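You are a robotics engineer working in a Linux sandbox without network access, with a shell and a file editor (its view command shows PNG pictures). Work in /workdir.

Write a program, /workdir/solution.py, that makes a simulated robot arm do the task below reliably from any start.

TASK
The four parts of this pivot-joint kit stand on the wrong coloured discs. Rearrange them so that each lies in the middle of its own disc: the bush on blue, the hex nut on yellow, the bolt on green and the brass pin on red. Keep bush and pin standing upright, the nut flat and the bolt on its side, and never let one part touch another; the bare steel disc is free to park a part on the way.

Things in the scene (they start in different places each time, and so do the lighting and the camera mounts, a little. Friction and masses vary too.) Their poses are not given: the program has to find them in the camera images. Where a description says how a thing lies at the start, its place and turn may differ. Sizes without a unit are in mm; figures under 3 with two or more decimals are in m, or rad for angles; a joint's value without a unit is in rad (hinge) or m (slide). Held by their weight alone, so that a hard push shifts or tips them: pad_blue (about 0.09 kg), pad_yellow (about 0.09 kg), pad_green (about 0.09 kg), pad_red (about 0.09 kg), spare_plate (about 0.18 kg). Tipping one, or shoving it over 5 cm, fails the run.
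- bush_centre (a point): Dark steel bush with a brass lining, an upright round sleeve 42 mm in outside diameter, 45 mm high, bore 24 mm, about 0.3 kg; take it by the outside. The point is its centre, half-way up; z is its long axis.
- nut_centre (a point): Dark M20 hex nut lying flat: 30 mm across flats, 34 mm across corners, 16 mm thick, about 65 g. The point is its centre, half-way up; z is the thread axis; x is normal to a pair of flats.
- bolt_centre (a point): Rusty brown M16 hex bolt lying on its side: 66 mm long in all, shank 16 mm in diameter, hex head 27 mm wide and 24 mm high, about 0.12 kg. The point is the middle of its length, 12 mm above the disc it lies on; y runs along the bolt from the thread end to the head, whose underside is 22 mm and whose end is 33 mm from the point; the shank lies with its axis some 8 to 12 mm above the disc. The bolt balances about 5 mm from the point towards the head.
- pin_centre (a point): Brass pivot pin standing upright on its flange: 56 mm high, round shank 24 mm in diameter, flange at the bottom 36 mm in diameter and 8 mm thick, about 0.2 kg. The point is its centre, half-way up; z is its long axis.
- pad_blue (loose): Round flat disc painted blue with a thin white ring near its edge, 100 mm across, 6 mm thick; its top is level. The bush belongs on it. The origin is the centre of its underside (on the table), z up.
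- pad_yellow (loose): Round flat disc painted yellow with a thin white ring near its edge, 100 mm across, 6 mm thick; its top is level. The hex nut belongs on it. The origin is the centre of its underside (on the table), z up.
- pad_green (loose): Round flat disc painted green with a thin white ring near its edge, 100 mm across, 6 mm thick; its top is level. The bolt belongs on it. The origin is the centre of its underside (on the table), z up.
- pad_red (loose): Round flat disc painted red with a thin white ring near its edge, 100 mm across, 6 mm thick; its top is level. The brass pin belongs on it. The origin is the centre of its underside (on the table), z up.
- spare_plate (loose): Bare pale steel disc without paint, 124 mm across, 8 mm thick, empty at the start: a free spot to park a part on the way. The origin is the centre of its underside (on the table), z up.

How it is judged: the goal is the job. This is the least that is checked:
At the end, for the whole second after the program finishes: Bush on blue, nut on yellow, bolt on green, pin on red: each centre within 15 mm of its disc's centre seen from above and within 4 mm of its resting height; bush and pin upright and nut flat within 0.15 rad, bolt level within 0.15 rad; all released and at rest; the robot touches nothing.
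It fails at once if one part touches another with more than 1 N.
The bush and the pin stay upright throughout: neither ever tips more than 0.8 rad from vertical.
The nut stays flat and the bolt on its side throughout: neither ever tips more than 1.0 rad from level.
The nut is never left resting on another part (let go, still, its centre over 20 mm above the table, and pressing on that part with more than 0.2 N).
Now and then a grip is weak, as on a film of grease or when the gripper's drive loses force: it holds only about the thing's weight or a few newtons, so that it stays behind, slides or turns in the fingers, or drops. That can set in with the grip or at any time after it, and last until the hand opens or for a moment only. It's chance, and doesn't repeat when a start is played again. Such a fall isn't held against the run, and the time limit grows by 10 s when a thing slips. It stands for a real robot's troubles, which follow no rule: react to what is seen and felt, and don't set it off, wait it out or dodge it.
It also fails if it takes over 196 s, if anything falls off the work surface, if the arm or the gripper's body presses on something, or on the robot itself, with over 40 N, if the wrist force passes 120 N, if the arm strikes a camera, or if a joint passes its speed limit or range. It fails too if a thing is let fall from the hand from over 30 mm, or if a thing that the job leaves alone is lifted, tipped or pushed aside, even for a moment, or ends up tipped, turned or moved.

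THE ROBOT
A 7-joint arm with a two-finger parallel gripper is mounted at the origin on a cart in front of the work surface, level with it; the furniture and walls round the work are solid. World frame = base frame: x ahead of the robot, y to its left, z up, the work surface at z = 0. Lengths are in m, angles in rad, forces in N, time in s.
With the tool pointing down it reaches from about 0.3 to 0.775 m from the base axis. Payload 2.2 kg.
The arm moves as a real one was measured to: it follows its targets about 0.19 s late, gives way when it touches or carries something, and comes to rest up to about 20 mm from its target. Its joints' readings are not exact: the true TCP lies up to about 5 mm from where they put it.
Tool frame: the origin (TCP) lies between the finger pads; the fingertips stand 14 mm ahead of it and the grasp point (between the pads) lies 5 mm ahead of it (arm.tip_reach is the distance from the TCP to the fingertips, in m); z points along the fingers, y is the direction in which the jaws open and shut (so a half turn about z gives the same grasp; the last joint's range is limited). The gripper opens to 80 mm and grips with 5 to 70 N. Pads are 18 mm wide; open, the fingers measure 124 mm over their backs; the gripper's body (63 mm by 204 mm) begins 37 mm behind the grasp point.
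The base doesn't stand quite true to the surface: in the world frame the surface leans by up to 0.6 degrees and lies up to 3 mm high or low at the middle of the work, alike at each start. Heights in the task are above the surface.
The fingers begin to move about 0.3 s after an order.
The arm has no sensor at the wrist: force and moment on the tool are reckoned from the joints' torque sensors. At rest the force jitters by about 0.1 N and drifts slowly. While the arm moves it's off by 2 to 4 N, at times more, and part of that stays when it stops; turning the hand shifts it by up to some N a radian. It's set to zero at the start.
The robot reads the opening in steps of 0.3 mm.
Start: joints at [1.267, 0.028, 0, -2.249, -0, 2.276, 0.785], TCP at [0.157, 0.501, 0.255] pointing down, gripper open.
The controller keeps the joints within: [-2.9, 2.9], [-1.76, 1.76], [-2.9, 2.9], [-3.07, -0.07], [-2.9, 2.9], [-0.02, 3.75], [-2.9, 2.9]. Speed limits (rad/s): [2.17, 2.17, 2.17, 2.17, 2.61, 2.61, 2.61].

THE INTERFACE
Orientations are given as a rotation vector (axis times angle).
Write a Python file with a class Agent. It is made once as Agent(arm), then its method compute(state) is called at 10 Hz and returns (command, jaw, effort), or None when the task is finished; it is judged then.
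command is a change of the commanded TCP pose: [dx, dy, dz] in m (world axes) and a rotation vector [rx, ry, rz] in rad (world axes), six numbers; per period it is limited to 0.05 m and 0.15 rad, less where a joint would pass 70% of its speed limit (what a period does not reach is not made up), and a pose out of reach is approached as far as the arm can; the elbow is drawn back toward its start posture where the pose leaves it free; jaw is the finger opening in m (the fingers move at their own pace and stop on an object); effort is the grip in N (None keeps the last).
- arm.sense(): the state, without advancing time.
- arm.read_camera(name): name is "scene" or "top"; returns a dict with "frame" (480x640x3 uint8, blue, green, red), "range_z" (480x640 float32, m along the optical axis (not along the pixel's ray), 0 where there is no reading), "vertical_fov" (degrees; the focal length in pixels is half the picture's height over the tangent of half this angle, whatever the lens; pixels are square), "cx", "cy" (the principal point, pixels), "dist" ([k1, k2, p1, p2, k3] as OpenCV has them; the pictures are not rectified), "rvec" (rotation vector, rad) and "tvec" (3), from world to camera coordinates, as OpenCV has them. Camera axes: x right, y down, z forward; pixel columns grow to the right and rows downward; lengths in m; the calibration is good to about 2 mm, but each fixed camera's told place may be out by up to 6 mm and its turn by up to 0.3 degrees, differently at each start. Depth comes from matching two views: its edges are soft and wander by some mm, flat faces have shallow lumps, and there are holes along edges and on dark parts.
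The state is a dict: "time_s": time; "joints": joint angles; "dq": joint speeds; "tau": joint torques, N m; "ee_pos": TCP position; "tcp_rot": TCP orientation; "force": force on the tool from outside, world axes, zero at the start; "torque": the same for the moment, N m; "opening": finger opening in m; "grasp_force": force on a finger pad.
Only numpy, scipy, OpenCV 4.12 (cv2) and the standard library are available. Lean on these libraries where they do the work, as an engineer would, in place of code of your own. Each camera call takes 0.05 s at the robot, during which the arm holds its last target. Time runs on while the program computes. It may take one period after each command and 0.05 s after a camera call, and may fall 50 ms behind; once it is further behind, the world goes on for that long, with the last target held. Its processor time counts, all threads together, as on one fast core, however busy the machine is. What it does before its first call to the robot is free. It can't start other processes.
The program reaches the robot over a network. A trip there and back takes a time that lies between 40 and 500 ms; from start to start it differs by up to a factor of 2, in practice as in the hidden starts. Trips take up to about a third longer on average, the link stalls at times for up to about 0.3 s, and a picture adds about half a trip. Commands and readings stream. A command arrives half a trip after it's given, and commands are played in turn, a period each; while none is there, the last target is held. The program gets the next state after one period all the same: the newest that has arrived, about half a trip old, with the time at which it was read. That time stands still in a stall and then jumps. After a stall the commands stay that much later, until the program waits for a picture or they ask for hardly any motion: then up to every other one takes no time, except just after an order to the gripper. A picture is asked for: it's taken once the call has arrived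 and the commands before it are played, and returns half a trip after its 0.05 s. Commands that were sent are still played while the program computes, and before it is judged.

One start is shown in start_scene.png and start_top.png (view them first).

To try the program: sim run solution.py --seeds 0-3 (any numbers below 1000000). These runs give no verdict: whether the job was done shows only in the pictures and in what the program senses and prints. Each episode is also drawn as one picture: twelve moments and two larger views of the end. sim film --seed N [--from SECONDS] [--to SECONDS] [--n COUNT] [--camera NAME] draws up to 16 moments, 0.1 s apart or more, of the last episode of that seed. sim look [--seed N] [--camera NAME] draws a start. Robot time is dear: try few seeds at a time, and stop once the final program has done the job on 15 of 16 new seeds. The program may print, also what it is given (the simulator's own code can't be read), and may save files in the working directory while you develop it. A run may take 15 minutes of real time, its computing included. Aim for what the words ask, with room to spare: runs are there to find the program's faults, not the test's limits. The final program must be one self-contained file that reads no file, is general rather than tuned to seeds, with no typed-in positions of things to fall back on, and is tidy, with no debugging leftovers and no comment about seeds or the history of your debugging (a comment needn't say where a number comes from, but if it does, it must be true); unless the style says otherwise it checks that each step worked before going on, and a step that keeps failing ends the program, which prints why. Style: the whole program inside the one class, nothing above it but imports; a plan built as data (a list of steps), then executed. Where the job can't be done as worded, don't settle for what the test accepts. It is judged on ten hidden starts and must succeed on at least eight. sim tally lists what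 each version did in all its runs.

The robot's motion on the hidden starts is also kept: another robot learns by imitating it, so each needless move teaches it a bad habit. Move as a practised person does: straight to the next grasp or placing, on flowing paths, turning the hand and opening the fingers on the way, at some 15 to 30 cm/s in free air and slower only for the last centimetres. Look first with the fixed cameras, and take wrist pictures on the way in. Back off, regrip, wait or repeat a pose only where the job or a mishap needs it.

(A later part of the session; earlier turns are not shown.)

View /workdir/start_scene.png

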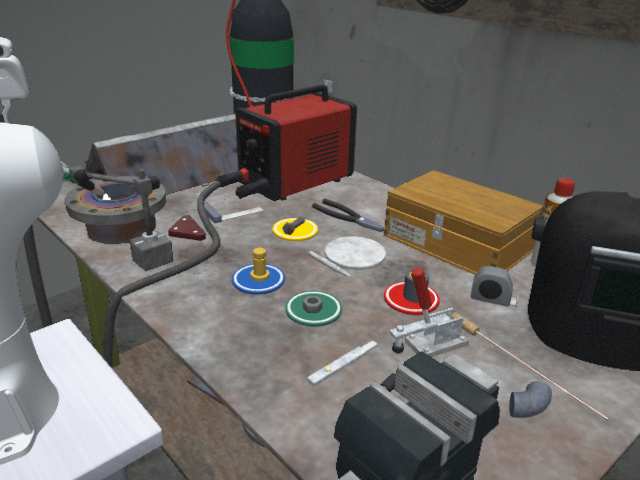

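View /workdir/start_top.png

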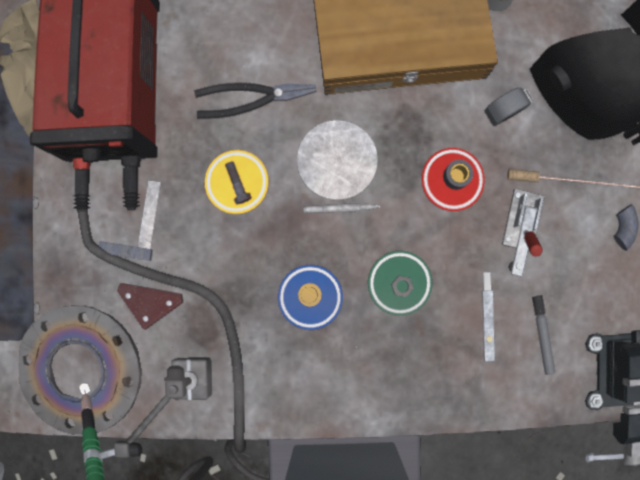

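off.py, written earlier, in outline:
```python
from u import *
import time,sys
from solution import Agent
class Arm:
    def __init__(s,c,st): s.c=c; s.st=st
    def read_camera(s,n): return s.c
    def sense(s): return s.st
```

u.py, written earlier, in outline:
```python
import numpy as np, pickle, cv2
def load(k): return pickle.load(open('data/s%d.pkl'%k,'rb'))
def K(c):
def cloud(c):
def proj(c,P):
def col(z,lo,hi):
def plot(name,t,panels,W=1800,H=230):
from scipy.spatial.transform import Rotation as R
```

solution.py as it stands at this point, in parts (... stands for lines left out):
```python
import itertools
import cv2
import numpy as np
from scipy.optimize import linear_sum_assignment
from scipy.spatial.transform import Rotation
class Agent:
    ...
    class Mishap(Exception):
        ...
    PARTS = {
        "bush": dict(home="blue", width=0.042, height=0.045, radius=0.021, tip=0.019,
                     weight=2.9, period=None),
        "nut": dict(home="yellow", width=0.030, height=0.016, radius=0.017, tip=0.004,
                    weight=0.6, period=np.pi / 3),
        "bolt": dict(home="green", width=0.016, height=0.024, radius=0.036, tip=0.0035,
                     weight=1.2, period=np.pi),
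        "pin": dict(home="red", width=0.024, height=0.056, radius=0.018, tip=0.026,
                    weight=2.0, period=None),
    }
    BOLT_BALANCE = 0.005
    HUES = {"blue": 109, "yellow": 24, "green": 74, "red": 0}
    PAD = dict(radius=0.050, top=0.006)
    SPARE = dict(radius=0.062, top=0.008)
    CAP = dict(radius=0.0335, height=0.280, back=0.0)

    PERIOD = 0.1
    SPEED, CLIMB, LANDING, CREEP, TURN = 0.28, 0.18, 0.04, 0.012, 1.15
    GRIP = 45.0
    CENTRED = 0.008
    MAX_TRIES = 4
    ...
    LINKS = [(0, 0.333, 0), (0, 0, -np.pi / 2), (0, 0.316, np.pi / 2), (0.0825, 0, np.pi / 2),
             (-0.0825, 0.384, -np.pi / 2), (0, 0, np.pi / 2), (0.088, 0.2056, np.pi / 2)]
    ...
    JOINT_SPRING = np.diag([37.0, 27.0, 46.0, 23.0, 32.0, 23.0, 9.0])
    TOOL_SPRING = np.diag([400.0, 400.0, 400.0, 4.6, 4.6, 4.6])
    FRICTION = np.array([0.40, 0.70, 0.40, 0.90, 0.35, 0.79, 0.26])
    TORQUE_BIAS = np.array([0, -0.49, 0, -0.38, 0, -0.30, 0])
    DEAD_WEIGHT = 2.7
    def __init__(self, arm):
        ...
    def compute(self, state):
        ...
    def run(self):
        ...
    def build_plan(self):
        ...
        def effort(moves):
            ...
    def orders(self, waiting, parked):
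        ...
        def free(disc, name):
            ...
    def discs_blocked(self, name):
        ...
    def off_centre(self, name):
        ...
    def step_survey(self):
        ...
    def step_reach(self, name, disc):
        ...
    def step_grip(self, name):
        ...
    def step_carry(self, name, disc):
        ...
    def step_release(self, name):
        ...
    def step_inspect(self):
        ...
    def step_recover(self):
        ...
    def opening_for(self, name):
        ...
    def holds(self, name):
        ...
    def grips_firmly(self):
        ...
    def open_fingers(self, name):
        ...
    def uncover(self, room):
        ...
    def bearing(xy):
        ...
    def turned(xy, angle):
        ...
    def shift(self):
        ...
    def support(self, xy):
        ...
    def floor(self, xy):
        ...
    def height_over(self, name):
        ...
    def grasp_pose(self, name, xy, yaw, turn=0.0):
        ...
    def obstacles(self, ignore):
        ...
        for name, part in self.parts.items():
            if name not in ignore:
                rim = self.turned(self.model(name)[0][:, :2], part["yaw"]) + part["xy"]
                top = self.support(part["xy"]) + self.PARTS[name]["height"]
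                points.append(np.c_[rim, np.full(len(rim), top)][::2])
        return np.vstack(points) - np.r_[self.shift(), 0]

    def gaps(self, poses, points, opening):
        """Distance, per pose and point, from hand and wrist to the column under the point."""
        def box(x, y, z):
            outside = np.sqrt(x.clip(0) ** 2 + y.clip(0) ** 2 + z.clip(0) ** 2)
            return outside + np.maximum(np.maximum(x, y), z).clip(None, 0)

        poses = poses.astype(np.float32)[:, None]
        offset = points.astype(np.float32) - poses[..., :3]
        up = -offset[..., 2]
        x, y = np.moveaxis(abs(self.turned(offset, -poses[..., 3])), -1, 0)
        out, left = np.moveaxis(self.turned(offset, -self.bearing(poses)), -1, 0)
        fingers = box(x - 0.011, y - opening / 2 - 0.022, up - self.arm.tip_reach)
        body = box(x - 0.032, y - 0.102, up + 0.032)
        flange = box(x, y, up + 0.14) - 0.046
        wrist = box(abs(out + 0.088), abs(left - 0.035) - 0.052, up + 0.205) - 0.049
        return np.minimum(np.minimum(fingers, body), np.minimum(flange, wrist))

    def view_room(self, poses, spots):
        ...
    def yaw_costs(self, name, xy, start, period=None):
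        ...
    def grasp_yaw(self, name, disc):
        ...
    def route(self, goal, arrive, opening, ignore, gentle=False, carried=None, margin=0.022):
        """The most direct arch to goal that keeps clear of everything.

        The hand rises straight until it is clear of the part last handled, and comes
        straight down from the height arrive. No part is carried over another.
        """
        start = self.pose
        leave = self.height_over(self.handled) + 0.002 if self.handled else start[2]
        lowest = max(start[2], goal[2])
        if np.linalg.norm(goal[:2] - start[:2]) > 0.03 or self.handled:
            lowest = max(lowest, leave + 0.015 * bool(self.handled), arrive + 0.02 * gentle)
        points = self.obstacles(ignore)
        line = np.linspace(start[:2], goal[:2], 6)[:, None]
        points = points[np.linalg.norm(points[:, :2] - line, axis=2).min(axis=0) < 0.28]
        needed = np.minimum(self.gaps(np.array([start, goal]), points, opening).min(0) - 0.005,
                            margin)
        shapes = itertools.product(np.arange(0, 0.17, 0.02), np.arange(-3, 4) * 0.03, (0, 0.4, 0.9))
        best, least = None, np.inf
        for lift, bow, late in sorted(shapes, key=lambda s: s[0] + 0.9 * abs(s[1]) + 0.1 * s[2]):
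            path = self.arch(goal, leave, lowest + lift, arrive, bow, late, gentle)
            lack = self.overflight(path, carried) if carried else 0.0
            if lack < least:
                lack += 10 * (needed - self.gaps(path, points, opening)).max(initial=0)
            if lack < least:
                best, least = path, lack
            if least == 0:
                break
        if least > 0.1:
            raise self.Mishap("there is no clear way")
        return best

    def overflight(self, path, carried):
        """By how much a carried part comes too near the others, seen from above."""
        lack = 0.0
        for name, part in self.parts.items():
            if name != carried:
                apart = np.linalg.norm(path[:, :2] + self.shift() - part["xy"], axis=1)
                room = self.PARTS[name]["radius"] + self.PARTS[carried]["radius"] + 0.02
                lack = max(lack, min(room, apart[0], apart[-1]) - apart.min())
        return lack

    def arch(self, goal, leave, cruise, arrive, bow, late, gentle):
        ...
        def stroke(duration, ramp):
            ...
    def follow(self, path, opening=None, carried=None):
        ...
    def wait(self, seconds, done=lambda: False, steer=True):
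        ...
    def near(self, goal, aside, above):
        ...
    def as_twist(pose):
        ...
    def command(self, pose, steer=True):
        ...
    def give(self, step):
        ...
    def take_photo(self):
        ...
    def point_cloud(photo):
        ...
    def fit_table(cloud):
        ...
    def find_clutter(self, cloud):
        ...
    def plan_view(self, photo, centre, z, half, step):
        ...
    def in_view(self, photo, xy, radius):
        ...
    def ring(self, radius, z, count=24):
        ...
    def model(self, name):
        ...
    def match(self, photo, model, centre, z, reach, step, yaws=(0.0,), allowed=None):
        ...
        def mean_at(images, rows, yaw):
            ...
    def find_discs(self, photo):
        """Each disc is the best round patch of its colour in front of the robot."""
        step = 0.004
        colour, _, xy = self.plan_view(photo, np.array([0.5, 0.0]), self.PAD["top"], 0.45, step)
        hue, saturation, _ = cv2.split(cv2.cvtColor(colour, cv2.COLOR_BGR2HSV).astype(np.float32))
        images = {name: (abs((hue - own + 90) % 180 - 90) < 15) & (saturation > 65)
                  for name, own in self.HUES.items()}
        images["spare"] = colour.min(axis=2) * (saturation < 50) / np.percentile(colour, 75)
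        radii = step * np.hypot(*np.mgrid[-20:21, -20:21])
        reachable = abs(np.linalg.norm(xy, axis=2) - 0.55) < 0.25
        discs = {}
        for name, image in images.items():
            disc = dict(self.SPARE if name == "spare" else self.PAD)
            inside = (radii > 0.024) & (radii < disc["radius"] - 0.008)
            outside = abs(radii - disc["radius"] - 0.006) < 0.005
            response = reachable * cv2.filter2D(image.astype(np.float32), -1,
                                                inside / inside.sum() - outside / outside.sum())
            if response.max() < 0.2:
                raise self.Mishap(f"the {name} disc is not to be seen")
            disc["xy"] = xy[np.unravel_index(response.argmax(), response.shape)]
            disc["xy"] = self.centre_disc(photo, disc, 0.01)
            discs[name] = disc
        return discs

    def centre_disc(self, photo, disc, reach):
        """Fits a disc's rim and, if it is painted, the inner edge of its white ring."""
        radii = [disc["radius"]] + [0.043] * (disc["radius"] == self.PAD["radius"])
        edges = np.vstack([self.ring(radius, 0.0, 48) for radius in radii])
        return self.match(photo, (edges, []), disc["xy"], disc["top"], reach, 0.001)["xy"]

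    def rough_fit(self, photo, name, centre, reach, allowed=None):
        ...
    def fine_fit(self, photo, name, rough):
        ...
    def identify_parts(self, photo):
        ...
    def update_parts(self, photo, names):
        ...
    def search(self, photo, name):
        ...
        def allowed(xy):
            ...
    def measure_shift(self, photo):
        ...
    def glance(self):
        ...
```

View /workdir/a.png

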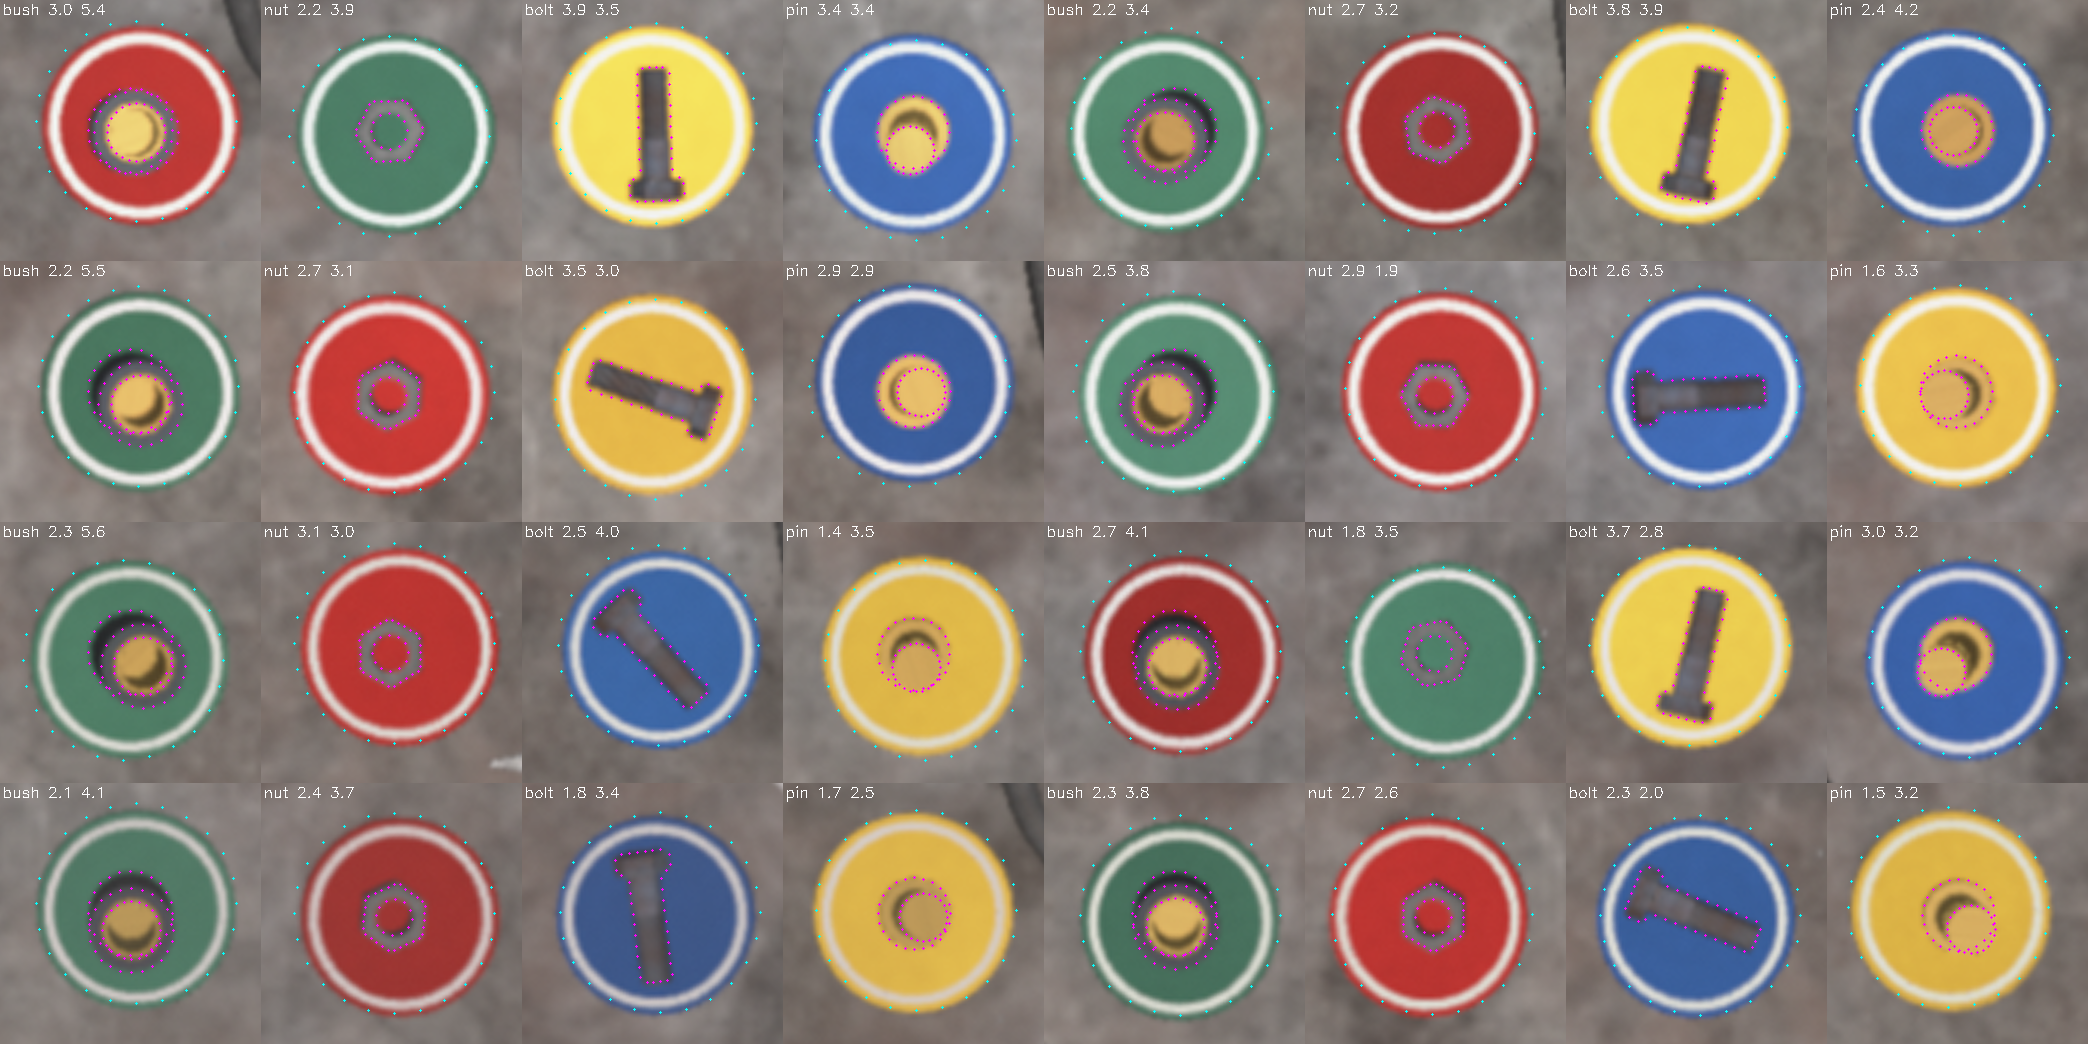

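```bash
cd /workdir; python3 - <<'E'
s=open('solution.py').read()
s=s.replace('''        colour, _, xy = self.plan_view(photo, np.array([0.5, 0.0]), self.PAD["top"], 0.45, step)
''','''        colour, height, xy = self.plan_view(photo, np.array([0.5, 0]), self.PAD["top"], 0.45, step)
''')
s=s.replace('''colour.min(axis=2) * (saturation < 50) / np.percentile(colour, 75)
''','''np.maximum(colour.min(axis=2) / np.median(colour[abs(height) < 0.01]), 1)
''')
s=s.replace('''        reachable = abs(np.linalg.norm(xy, axis=2) - 0.55) < 0.25
''','''        usable = abs(np.linalg.norm(xy, axis=2) - 0.55) < 0.25
        usable &= cv2.blur((abs(height) < 0.02).astype(np.float32), (25, 25)) > 0.6
''')
s=s.replace('''reachable * cv2.filter2D(image.astype(np.float32), -1,
                                                inside''','''usable * cv2.filter2D(image.astype(np.float32), -1,
                                             inside''')
s=s.replace('''        """Fits a disc's rim and, if it is painted, the inner edge of its white ring."""
        radii = [disc["radius"]] + [0.043] * (disc["radius"] == self.PAD["radius"])
        edges = np.vstack([self.ring(radius, 0.0, 48) for radius in radii])
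''','''        edges = np.vstack([self.ring(radius, 0.0, 48) for radius in disc["edges"]])
''')
s=s.replace('''    PAD = dict(radius=0.050, top=0.006)
    SPARE = dict(radius=0.062, top=0.008)''','''    # edges: radii of the circles that show best (a pad's white ring, the steel disc's rim).
    PAD = dict(radius=0.050, top=0.006, edges=(0.041, 0.046))
    SPARE = dict(radius=0.062, top=0.008, edges=(0.062,))''')
open('solution.py','w').write(s)
E
OMP_NUM_THREADS=1 python3 off.py | cut -c1-200 | head -8
cat > dry.py <<'E'
from off import *
def dry(k,show=False):
    d=load(k); st=dict(d['st']); arm=Arm(d['top'][0],st)
    class A(Agent):
        def give(s,step): return np.zeros(6)
        def measure_shift(s,p): s.shifts.append(np.zeros(2)); return True
        def update_parts(s,p,names):
            if len(names)==4:
                for n in names: s.parts[n]['seen']=True
        def arch(s,*a): s.n+=1; s.a=a; return super().arch(*a)
        def route(s,goal,arrive,op,ign,**kw):
            s.n=0; t=time.process_time(); p=super().route(goal,arrive,op,ign,**kw); t=time.process_time()-t
            if show or s.n>8: print('  ',kw.get('carried'),goal.round(3),'n',s.n,'cpu %.2f'%t,'T',len(p)/10,'cruise,bow,late',np.round([s.a[2],s.a[4],s.a[5]],3),'gap %.3f'%s.gaps(p,s.obstacles(ign),op).min())
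            s.mg=min(getattr(s,'mg',1),s.gaps(p,s.obstacles(ign),op).min())
            return p
    a=A(arm); L=[]; H=[st['ee_pos']]*4; J=[.08]*6
    while (c:=a.compute(st)) is not None:
        H.append(a.pose[:3].copy()); J.append(c[1]); st['ee_pos']=H[-5]; st['time_s']+=.1
        w=a.PARTS[a.handled]['width'] if a.handled else 0
        st['opening']=max(J[-7],w); st['grasp_force']=45*(J[-7]==0)
        st['force']=np.array([0,0,5.*(a.load>0 and H[-5][2]<a.grasp_pose(a.handled,a.pose[:2],0)[2]-.003)])
        L.append(np.r_[a.pose,c[1]])
    L=np.array(L); print(k,'min gap',a.mg)
    if show: v=np.gradient(L[:,:4],axis=0)*10; plot('b.png',np.arange(len(L))/10,[('xy',L[:,:2]),('z',L[:,[2,4]]),('speed',np.c_[np.linalg.norm(v[:,:3],axis=1),np.linalg.norm(v[:,:2],axis=1)]),('yaw',L[:,3])])
    return a
for k in range(8): a=dry(k,k==2)
im=a.plan_view(a.first_photo,a.discs['blue']['xy'],.007,.06,.0005)[0][...,2].astype(float); r=np.hypot(*np.mgrid[-120:121,-120:121]).round()
print([(i/2,int(im[r==i].mean())) for i in range(76,104)])
E
OMP_NUM_THREADS=1 python3 dry.py
```

View /workdir/b.png

```text
0 0.32s [0.6 0.9 0. ] {'blue': [0.694, -0.006], 'yellow': [0.67, 0.189], 'green': [0.498, -0.068], 'red': [0.485, 0.127], 'spare': [0.634, -0.164]} [('bush', 'spare'), ('pin', 'red'), ('bush', 'blue')
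1 0.28s [0.6 0.6 3. ] {'blue': [0.461, -0.028], 'yellow': [0.636, 0.191], 'green': [0.612, -0.118], 'red': [0.429, 0.11], 'spare': [0.626, 0.046]} [('nut', 'spare'), ('pin', 'red'), ('bush', 'blue'), 
2 0.35s [0.6 0.6 3. ] {'blue': [0.447, 0.108], 'yellow': [0.62, 0.036], 'green': [0.627, 0.17], 'red': [0.658, -0.14], 'spare': [0.46, -0.143]} [('pin', 'spare'), ('bush', 'blue'), ('bolt', 'green'), 
3 0.28s [0.6 0.9 3. ] {'blue': [0.65, 0.157], 'yellow': [0.496, -0.137], 'green': [0.651, -0.162], 'red': [0.692, -0.016], 'spare': [0.512, 0.108]} [('bolt', 'spare'), ('bush', 'blue'), ('bolt', 'gree
4 0.34s [0.6 0.6 0. ] {'blue': [0.443, 0.109], 'yellow': [0.64, 0.062], 'green': [0.663, 0.204], 'red': [0.491, -0.034], 'spare': [0.651, -0.153]} [('bolt', 'spare'), ('bush', 'blue'), ('bolt', 'green
5 0.31s [0.6 0.3 0. ] {'blue': [0.671, -0.166], 'yellow': [0.506, 0.088], 'green': [0.493, -0.04], 'red': [0.654, 0.064], 'spare': [0.64, 0.219]} [('bolt', 'spare'), ('nut', 'yellow'), ('bolt', 'green
6 0.33s [0.6 0.6 3. ] {'blue': [0.622, -0.179], 'yellow': [0.486, 0.122], 'green': [0.688, 0.021], 'red': [0.664, 0.159], 'spare': [0.512, -0.074]} [('pin', 'spare'), ('nut', 'yellow'), ('pin', 'red')
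7 0.36s [0.6 0.6 0. ] {'blue': [0.511, -0.053], 'yellow': [0.643, 0.189], 'green': [0.662, 0.052], 'red': [0.67, -0.091], 'spare': [0.446, 0.091]} [('pin', 'spare'), ('nut', 'yellow'), ('pin', 'red'),
   bolt [ 0.639 -0.165  0.025  1.375] n 9 cpu 0.01 T 2.8 cruise,bow,late [ 0.065 -0.06   0.   ] gap 0.026
Done after 46.7 s; seen off centre: bush 0.0 mm, nut 0.0 mm, bolt 0.0 mm, pin 0.0 mm
0 min gap 0.024320874
   None [ 0.428  0.108  0.05  -0.319] n 20 cpu 0.03 T 3.2 cruise,bow,late [0.292 0.    0.4  ] gap 0.032
   bolt [ 0.616 -0.121  0.023  0.856] n 21 cpu 0.03 T 2.8 cruise,bow,late [ 0.063 -0.09   0.   ] gap 0.033
Done after 38.4 s; seen off centre: bush 0.0 mm, nut 0.0 mm, bolt 0.0 mm, pin 0.0 mm
1 min gap 0.02280131
   None [0.452 0.107 0.09  0.233] n 20 cpu 0.05 T 3.2 cruise,bow,late [0.292 0.    0.4  ] gap 0.047
   None [0.452 0.107 0.045 0.233] n 1 cpu 0.01 T 1.2 cruise,bow,late [0.09 0.   0.  ] gap 0.023
   pin [ 0.46  -0.143  0.046 -0.301] n 1 cpu 0.01 T 2.4 cruise,bow,late [0.092 0.    0.   ] gap 0.036
   None [ 0.626  0.166  0.04  -0.492] n 1 cpu 0.00 T 2.9 cruise,bow,late [0.101 0.    0.   ] gap 0.035
   bush [ 0.447  0.108  0.038 -0.513] n 1 cpu 0.00 T 2.1 cruise,bow,late [0.083 0.    0.   ] gap 0.030
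   None [ 0.619  0.041  0.024 -0.319] n 1 cpu 0.00 T 2.2 cruise,bow,late [0.081 0.    0.   ] gap 0.028
   bolt [0.627 0.175 0.024 0.03 ] n 1 cpu 0.00 T 1.9 cruise,bow,late [0.064 0.    0.   ] gap 0.031
   None [ 0.657 -0.138  0.024 -0.524] n 1 cpu 0.01 T 2.6 cruise,bow,late [0.071 0.    0.   ] gap 0.031
   nut [ 0.62   0.036  0.024 -0.258] n 1 cpu 0.00 T 2.0 cruise,bow,late [0.064 0.    0.   ] gap 0.026
   None [ 0.46  -0.143  0.046 -0.617] n 1 cpu 0.00 T 2.4 cruise,bow,late [0.111 0.    0.   ] gap 0.024
   pin [ 0.658 -0.14   0.046 -0.525] n 4 cpu 0.01 T 2.2 cruise,bow,late [0.093 0.03  0.   ] gap 0.047
   None [ 0.504 -0.129  0.13  -0.566] n 1 cpu 0.00 T 1.6 cruise,bow,late [0.13 0.   0.  ] gap 0.034
Done after 38.3 s; seen off centre: bush 0.0 mm, nut 0.0 mm, bolt 0.0 mm, pin 0.0 mm
2 min gap 0.023476
Done after 44.6 s; seen off centre: bush 0.0 mm, nut 0.0 mm, bolt 0.0 mm, pin 0.0 mm
3 min gap 0.025689097
   None [ 0.441  0.1    0.058 -0.813] n 10 cpu 0.02 T 2.9 cruise,bow,late [0.252 0.06  0.   ] gap 0.052
   bolt [ 0.658  0.203  0.025 -1.334] n 87 cpu 0.08 T 2.9 cruise,bow,late [ 0.145 -0.09   0.   ] gap 0.026
Done after 45.6 s; seen off centre: bush 0.0 mm, nut 0.0 mm, bolt 0.0 mm, pin 0.0 mm
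4 min gap 0.025368534
   bolt [ 0.497 -0.042  0.022  1.085] n 189 cpu 0.08 T 2.5 cruise,bow,late [0.224 0.09  0.9  ] gap 0.030
   bush [ 0.671 -0.166  0.039 -0.123] n 17 cpu 0.01 T 2.9 cruise,bow,late [ 0.105 -0.06   0.   ] gap 0.026
Done after 45.5 s; seen off centre: bush 0.0 mm, nut 0.0 mm, bolt 0.0 mm, pin 0.0 mm
5 min gap 0.02081151
Done after 43.8 s; seen off centre: bush 0.0 mm, nut 0.0 mm, bolt 0.0 mm, pin 0.0 mm
6 min gap 0.023266265
   nut [0.643 0.189 0.025 0.793] n 18 cpu 0.03 T 2.5 cruise,bow,late [0.085 0.06  0.   ] gap 0.027
Done after 45.1 s; seen off centre: bush 0.0 mm, nut 0.0 mm, bolt 0.0 mm, pin 0.0 mm
7 min gap 0.026014702
[(38.0, 59), (38.5, 62), (39.0, 69), (39.5, 81), (40.0, 98), (40.5, 120), (41.0, 144), (41.5, 167), (42.0, 187), (42.5, 203), (43.0, 211), (43.5, 213), (44.0, 208), (44.5, 196), (45.0, 179), (45.5, 156), (46.0, 132), (46.5, 109), (47.0, 90), (47.5, 78), (48.0, 73), (48.5, 75), (49.0, 82), (49.5, 91), (50.0, 101), (50.5, 109), (51.0, 115), (51.5, 119)]
```

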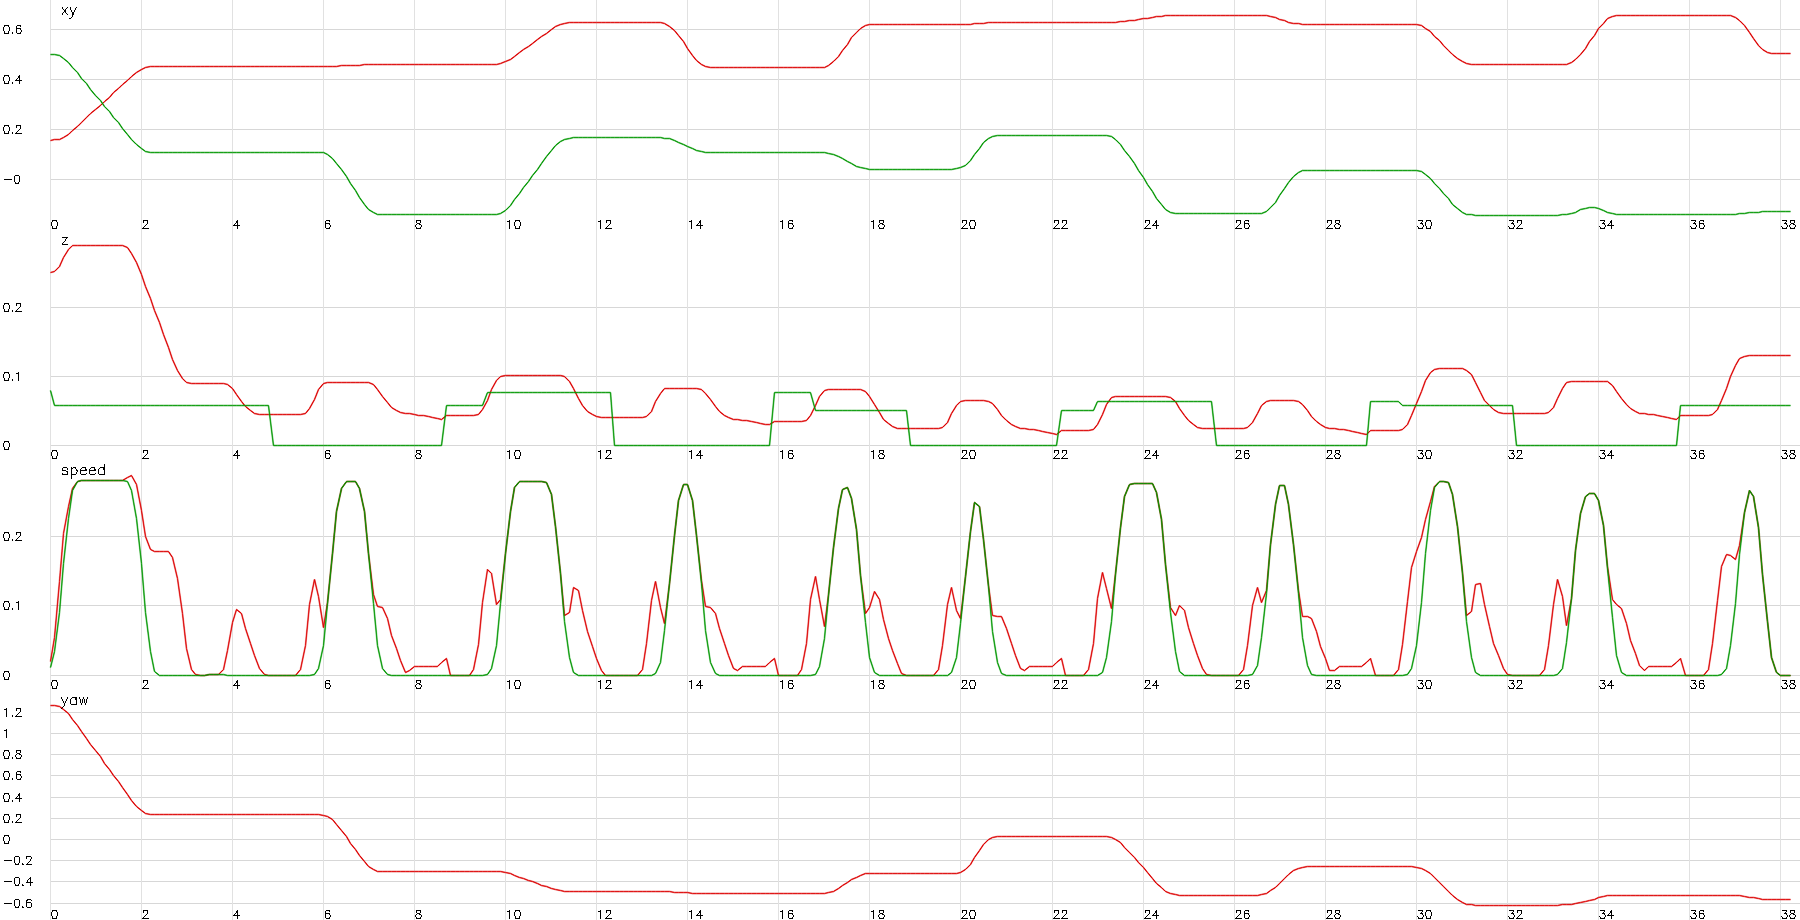

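```bash
cd /workdir; python3 - <<'E'
s=open('solution.py').read()
a=s.index('        needed = np.minimum(self.gaps'); b=s.index('    def overflight')
s=s[:a]+'''        at_ends = self.gaps(np.array([start, goal]), points, opening, carried).min(axis=0)
        needed = np.minimum(at_ends - 0.005, margin)
        shapes = sorted((lift + 0.7 * abs(bow) + 0.1 * late, lift, bow, late)
                        for lift in np.arange(0, 0.19, 0.015)
                        for bow in np.arange(-4, 5) * 0.025 for late in (0, 0.4, 0.9))
        best, least = None, 0.6
        for cost, lift, bow, late in shapes:
            if cost >= least:
                break
            path = self.arch(goal, leave, lowest + lift, arrive, bow, late, gentle)
            cost += 3 * self.overflight(path, carried) if carried else 0.0
            if cost < least:
                cost += 25 * (needed - self.gaps(path, points, opening, carried)).max(initial=0)
            if cost < least:
                best, least = path, cost
        if best is None:
            raise self.Mishap("there is no clear way")
        return best

'''+s[b:]
s=s.replace('''    def gaps(self, poses, points, opening):
        """Distance, per pose and point, from hand and wrist to the column under the point."""''','''    def gaps(self, poses, points, opening, carried=None):
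        """Distance, per pose and point, from wrist, hand and load to the column under the point."""''')
s=s.replace('''        return np.minimum(np.minimum(fingers, body), np.minimum(flange, wrist))
''','''        solids = [fingers, body, flange, wrist]
        if carried:
            part = self.PARTS[carried]
            solids.append(np.maximum(np.hypot(x, y) - part["radius"],
                                     up - self.arm.tip_reach - part["tip"]))
        return np.min(solids, axis=0)
''')
open('solution.py','w').write(s)
E
OMP_NUM_THREADS=1 python3 dry.py | grep -v Done
cat > tail.txt <<'E'

import pickle, os
Base=Agent
class Agent(Base):
    def __init__(s,arm):
        super().__init__(arm); s.log=[]; s.pics=[]; s.ev=[]
    def take_photo(s):
        p=super().take_photo(); s.pics.append((s.arm.sense(),p)); return p
    def update_parts(s,photo,names):
        b={n:dict(s.parts[n]) for n in names}; super().update_parts(photo,names)
        for n in names:
            p=s.parts[n]
            if p['seen'] and not b[n]['seen']: print('   saw',n,((p['xy']-b[n]['xy'])*1e3).round(1),'e %.1f m %.1f'%(p['edge'],p['misfit']*1e3)); s.ev.append(('saw',n,p['xy']))
    def step_carry(s,name,disc):
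        st=s.state; g=s.grasp_pose(name,s.parts[name]['xy'],0); y0=s.pose[3]; xy=s.parts[name]['xy']
        try: yield from super().step_carry(name,disc)
        finally:
            h=s.grasp_pose(name,s.discs[disc]['xy'],0)
            s.ev.append(('move',name,st['ee_pos']-g[:3],y0,s.state['ee_pos']-h[:3],s.pose[3],s.discs[disc]['xy'],xy))
            print('%.1f %s>%s pick'%(st['time_s'],name,disc),((st['ee_pos']-g[:3])*1e3).round(1),'w %.1f yaw %.2f>%.2f place'%(st['opening']*1e3,y0,s.pose[3]),((s.state['ee_pos']-h[:3])*1e3).round(1))
    def compute(s,st):
        c=None
        try: c=super().compute(st)
        finally:
            s.log.append((st,s.pose.copy(),s.target.copy(),s.trim.copy(),s.jaw))
            if c is None:
                n='data/r_%05d.pkl'%(abs(s.first_photo['tvec'][1])*1e8%1e5); print(n,'shift',np.round(s.shift()*1e3,1))
                pickle.dump((s.log,s.pics,s.ev),open(n,'wb'))
        return c
E
cat > go.sh <<'E'
cat solution.py tail.txt > dev.py; sim run dev.py --seeds $1
E
cat > pl.py <<'E'
from u import *
import sys
log,pics,ev=pickle.load(open('data/r_%s.pkl'%sys.argv[1],'rb'))
if len(sys.argv)>2: log=[l for l in log if float(sys.argv[2])<=l[0]['time_s']<=float(sys.argv[3])]
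g=lambda k:np.array([l[0][k] for l in log]); h=lambda i:np.array([l[i] for l in log])
t=g('time_s');P=g('ee_pos')
r=R.from_rotvec(g('tcp_rot')).apply([0,0,1])
plot('a.png',t,[('xy',np.c_[P[:,:2],h(1)[:,:2]]),('z',np.c_[P[:,2],h(1)[:,2]].clip(0,.13)),('err',(1e3*(P-np.roll(h(1)[:,:3],5,0))).clip(-10,10)),('trim',h(3)*1e3),('force',g('force')),('tilt',r[:,:2]),('jaw',np.c_[g('opening')*1e3,h(4)*1e3,g('grasp_force')])],H=200)
E
sh go.sh 1-2
```

```text
0 min gap 0.024320874
   None [ 0.428  0.108  0.05  -0.319] n 29 cpu 0.05 T 3.0 cruise,bow,late [0.252 0.1   0.   ] gap 0.032
   bolt [ 0.616 -0.121  0.023  0.856] n 28 cpu 0.04 T 2.8 cruise,bow,late [ 0.063 -0.1    0.   ] gap 0.030
1 min gap 0.02280131
   None [0.452 0.107 0.09  0.233] n 29 cpu 0.05 T 3.0 cruise,bow,late [0.252 0.1   0.   ] gap 0.046
   None [0.452 0.107 0.045 0.233] n 1 cpu 0.00 T 1.2 cruise,bow,late [0.09 0.   0.  ] gap 0.023
   pin [ 0.46  -0.143  0.046 -0.301] n 1 cpu 0.00 T 2.4 cruise,bow,late [0.092 0.    0.   ] gap 0.036
   None [ 0.626  0.166  0.04  -0.492] n 1 cpu 0.01 T 2.9 cruise,bow,late [0.101 0.    0.   ] gap 0.035
   bush [ 0.447  0.108  0.038 -0.513] n 1 cpu 0.01 T 2.1 cruise,bow,late [0.083 0.    0.   ] gap 0.030
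   None [ 0.619  0.041  0.024 -0.319] n 1 cpu 0.00 T 2.2 cruise,bow,late [0.081 0.    0.   ] gap 0.028
   bolt [0.627 0.175 0.024 0.03 ] n 1 cpu 0.01 T 1.9 cruise,bow,late [0.064 0.    0.   ] gap 0.031
   None [ 0.657 -0.138  0.024 -0.524] n 1 cpu 0.00 T 2.6 cruise,bow,late [0.071 0.    0.   ] gap 0.031
   nut [ 0.62   0.036  0.024 -0.258] n 1 cpu 0.00 T 2.0 cruise,bow,late [0.064 0.    0.   ] gap 0.026
   None [ 0.46  -0.143  0.046 -0.617] n 1 cpu 0.00 T 2.4 cruise,bow,late [0.111 0.    0.   ] gap 0.024
   pin [ 0.658 -0.14   0.046 -0.525] n 4 cpu 0.01 T 2.2 cruise,bow,late [0.093 0.025 0.   ] gap 0.045
   None [ 0.504 -0.129  0.13  -0.566] n 1 cpu 0.01 T 1.6 cruise,bow,late [0.13 0.   0.  ] gap 0.034
2 min gap 0.023476
3 min gap 0.025689097
   None [ 0.441  0.1    0.058 -0.813] n 17 cpu 0.03 T 2.9 cruise,bow,late [0.252 0.075 0.   ] gap 0.052
   bolt [ 0.658  0.203  0.025 -1.334] n 44 cpu 0.10 T 3.0 cruise,bow,late [0.11 0.   0.4 ] gap 0.029
4 min gap 0.025368534
   None [0.513 0.09  0.058 1.336] n 9 cpu 0.03 T 3.0 cruise,bow,late [0.252 0.05  0.   ] gap 0.044
   bolt [ 0.497 -0.042  0.022  1.085] n 10 cpu 0.00 T 2.5 cruise,bow,late [0.064 0.    0.4  ] gap 0.030
   bush [ 0.671 -0.166  0.039 -0.123] n 16 cpu 0.06 T 3.0 cruise,bow,late [ 0.085 -0.075  0.   ] gap 0.022
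5 min gap 0.02081151
6 min gap 0.021415703
   nut [0.643 0.189 0.025 0.793] n 17 cpu 0.04 T 2.5 cruise,bow,late [0.065 0.075 0.   ] gap 0.027
7 min gap 0.026014702
[(38.0, 59), (38.5, 62), (39.0, 69), (39.5, 81), (40.0, 98), (40.5, 120), (41.0, 144), (41.5, 167), (42.0, 187), (42.5, 203), (43.0, 211), (43.5, 213), (44.0, 208), (44.5, 196), (45.0, 179), (45.5, 156), (46.0, 132), (46.5, 109), (47.0, 90), (47.5, 78), (48.0, 73), (48.5, 75), (49.0, 82), (49.5, 91), (50.0, 101), (50.5, 109), (51.0, 115), (51.5, 119)]
seed 1: ran (49.59 s, 0.52 s of it while the program computed)
  peaks (forces smoothed over 0.04 s; joint_speed as a share of its limit): {'wrist_N': 23.18, 'joint_speed': 0.46}
  printed:
    6.2 nut>spare pick [ 1.9 -0.2 -0.7] w 32.2 yaw -0.32>-0.48 place [-0.9  0.2  0.8]
       saw nut [-2.1  6. ] e 3.1 m 2.1
    12.5 pin>red pick [2.3 0.  0.7] w 23.2 yaw -0.59>-0.28 place [ 2.1 -0.5 -0.2]
       saw pin [2.1 3. ] e 2.4 m 2.3
    19.6 bush>blue pick [ 1.8 -0.1 -2.1] w 41.2 yaw -0.70>-0.64 place [141.7 -78.9  50.2]
    20.6 s, carry bush blue: the part slipped from the fingers
       saw bush [12.  -4.5] e 2.1 m 3.3
    25.4 bush>blue pick [ 1.5 -0.6 -2.4] w 41.2 yaw -0.67>-0.55 place [ 2.  -0.2 -3.8]
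    34.6 s, reach bolt green: the hand did not arrive
       saw bush [4.2 1.5] e 2.3 m 4.8
       saw bolt [-1.5 -2.1] e 3.9 m 4.3
    40.5 s, reach bolt green: the hand did not arrive
       saw bolt [6.6 3.6] e 3.9 m 3.7
    44.4 s, reach bolt green: the fingers met something on the way down
       saw bolt [10.5  3.9] e 3.3 m 3.7
    48.1 s, reach bolt green: the fingers met something on the way down
    Giving up: 'reach bolt green' failed 4 times.
    data/r_82438.pkl shift [-5.6  5.6]
seed 2: ran (37.91 s, 0.54 s of it while the program computed)
  peaks (forces smoothed over 0.04 s; joint_speed as a share of its limit): {'wrist_N': 18.09, 'joint_speed': 0.44}
  printed:
    7.0 pin>spare pick [ 3.1  0.5 -0.1] w 23.2 yaw 0.23>-0.30 place [-2.3  1.3  4.6]
       saw pin [1.8 2.7] e 2.1 m 3.9
    14.2 bush>blue pick [ 2.  -0.1 -2.4] w 41.5 yaw 0.26>1.14 place [ 2.1  0.9 -2.6]
    23.0 s, reach bolt green: the hand did not arrive
       saw bush [ 3.  -0.9] e 2.5 m 6.3
       saw bolt [0.6 2.4] e 3.5 m 4.2
    29.2 s, reach bolt green: the hand did not arrive
       saw bolt [-0.6  1.5] e 3.5 m 4.1
    32.9 s, reach bolt green: the fingers met something on the way down
       saw bolt [9.  1.8] e 3.6 m 4.0
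    36.4 s, reach bolt green: the fingers met something on the way down
    Giving up: 'reach bolt green' failed 4 times.
    data/r_68651.pkl shift [2.1 0.7]
seed 1 drawn, picture: /workdir/pics/film_11_1.png
seed 2 drawn, picture: /workdir/pics/film_11_2.png
2 run
```

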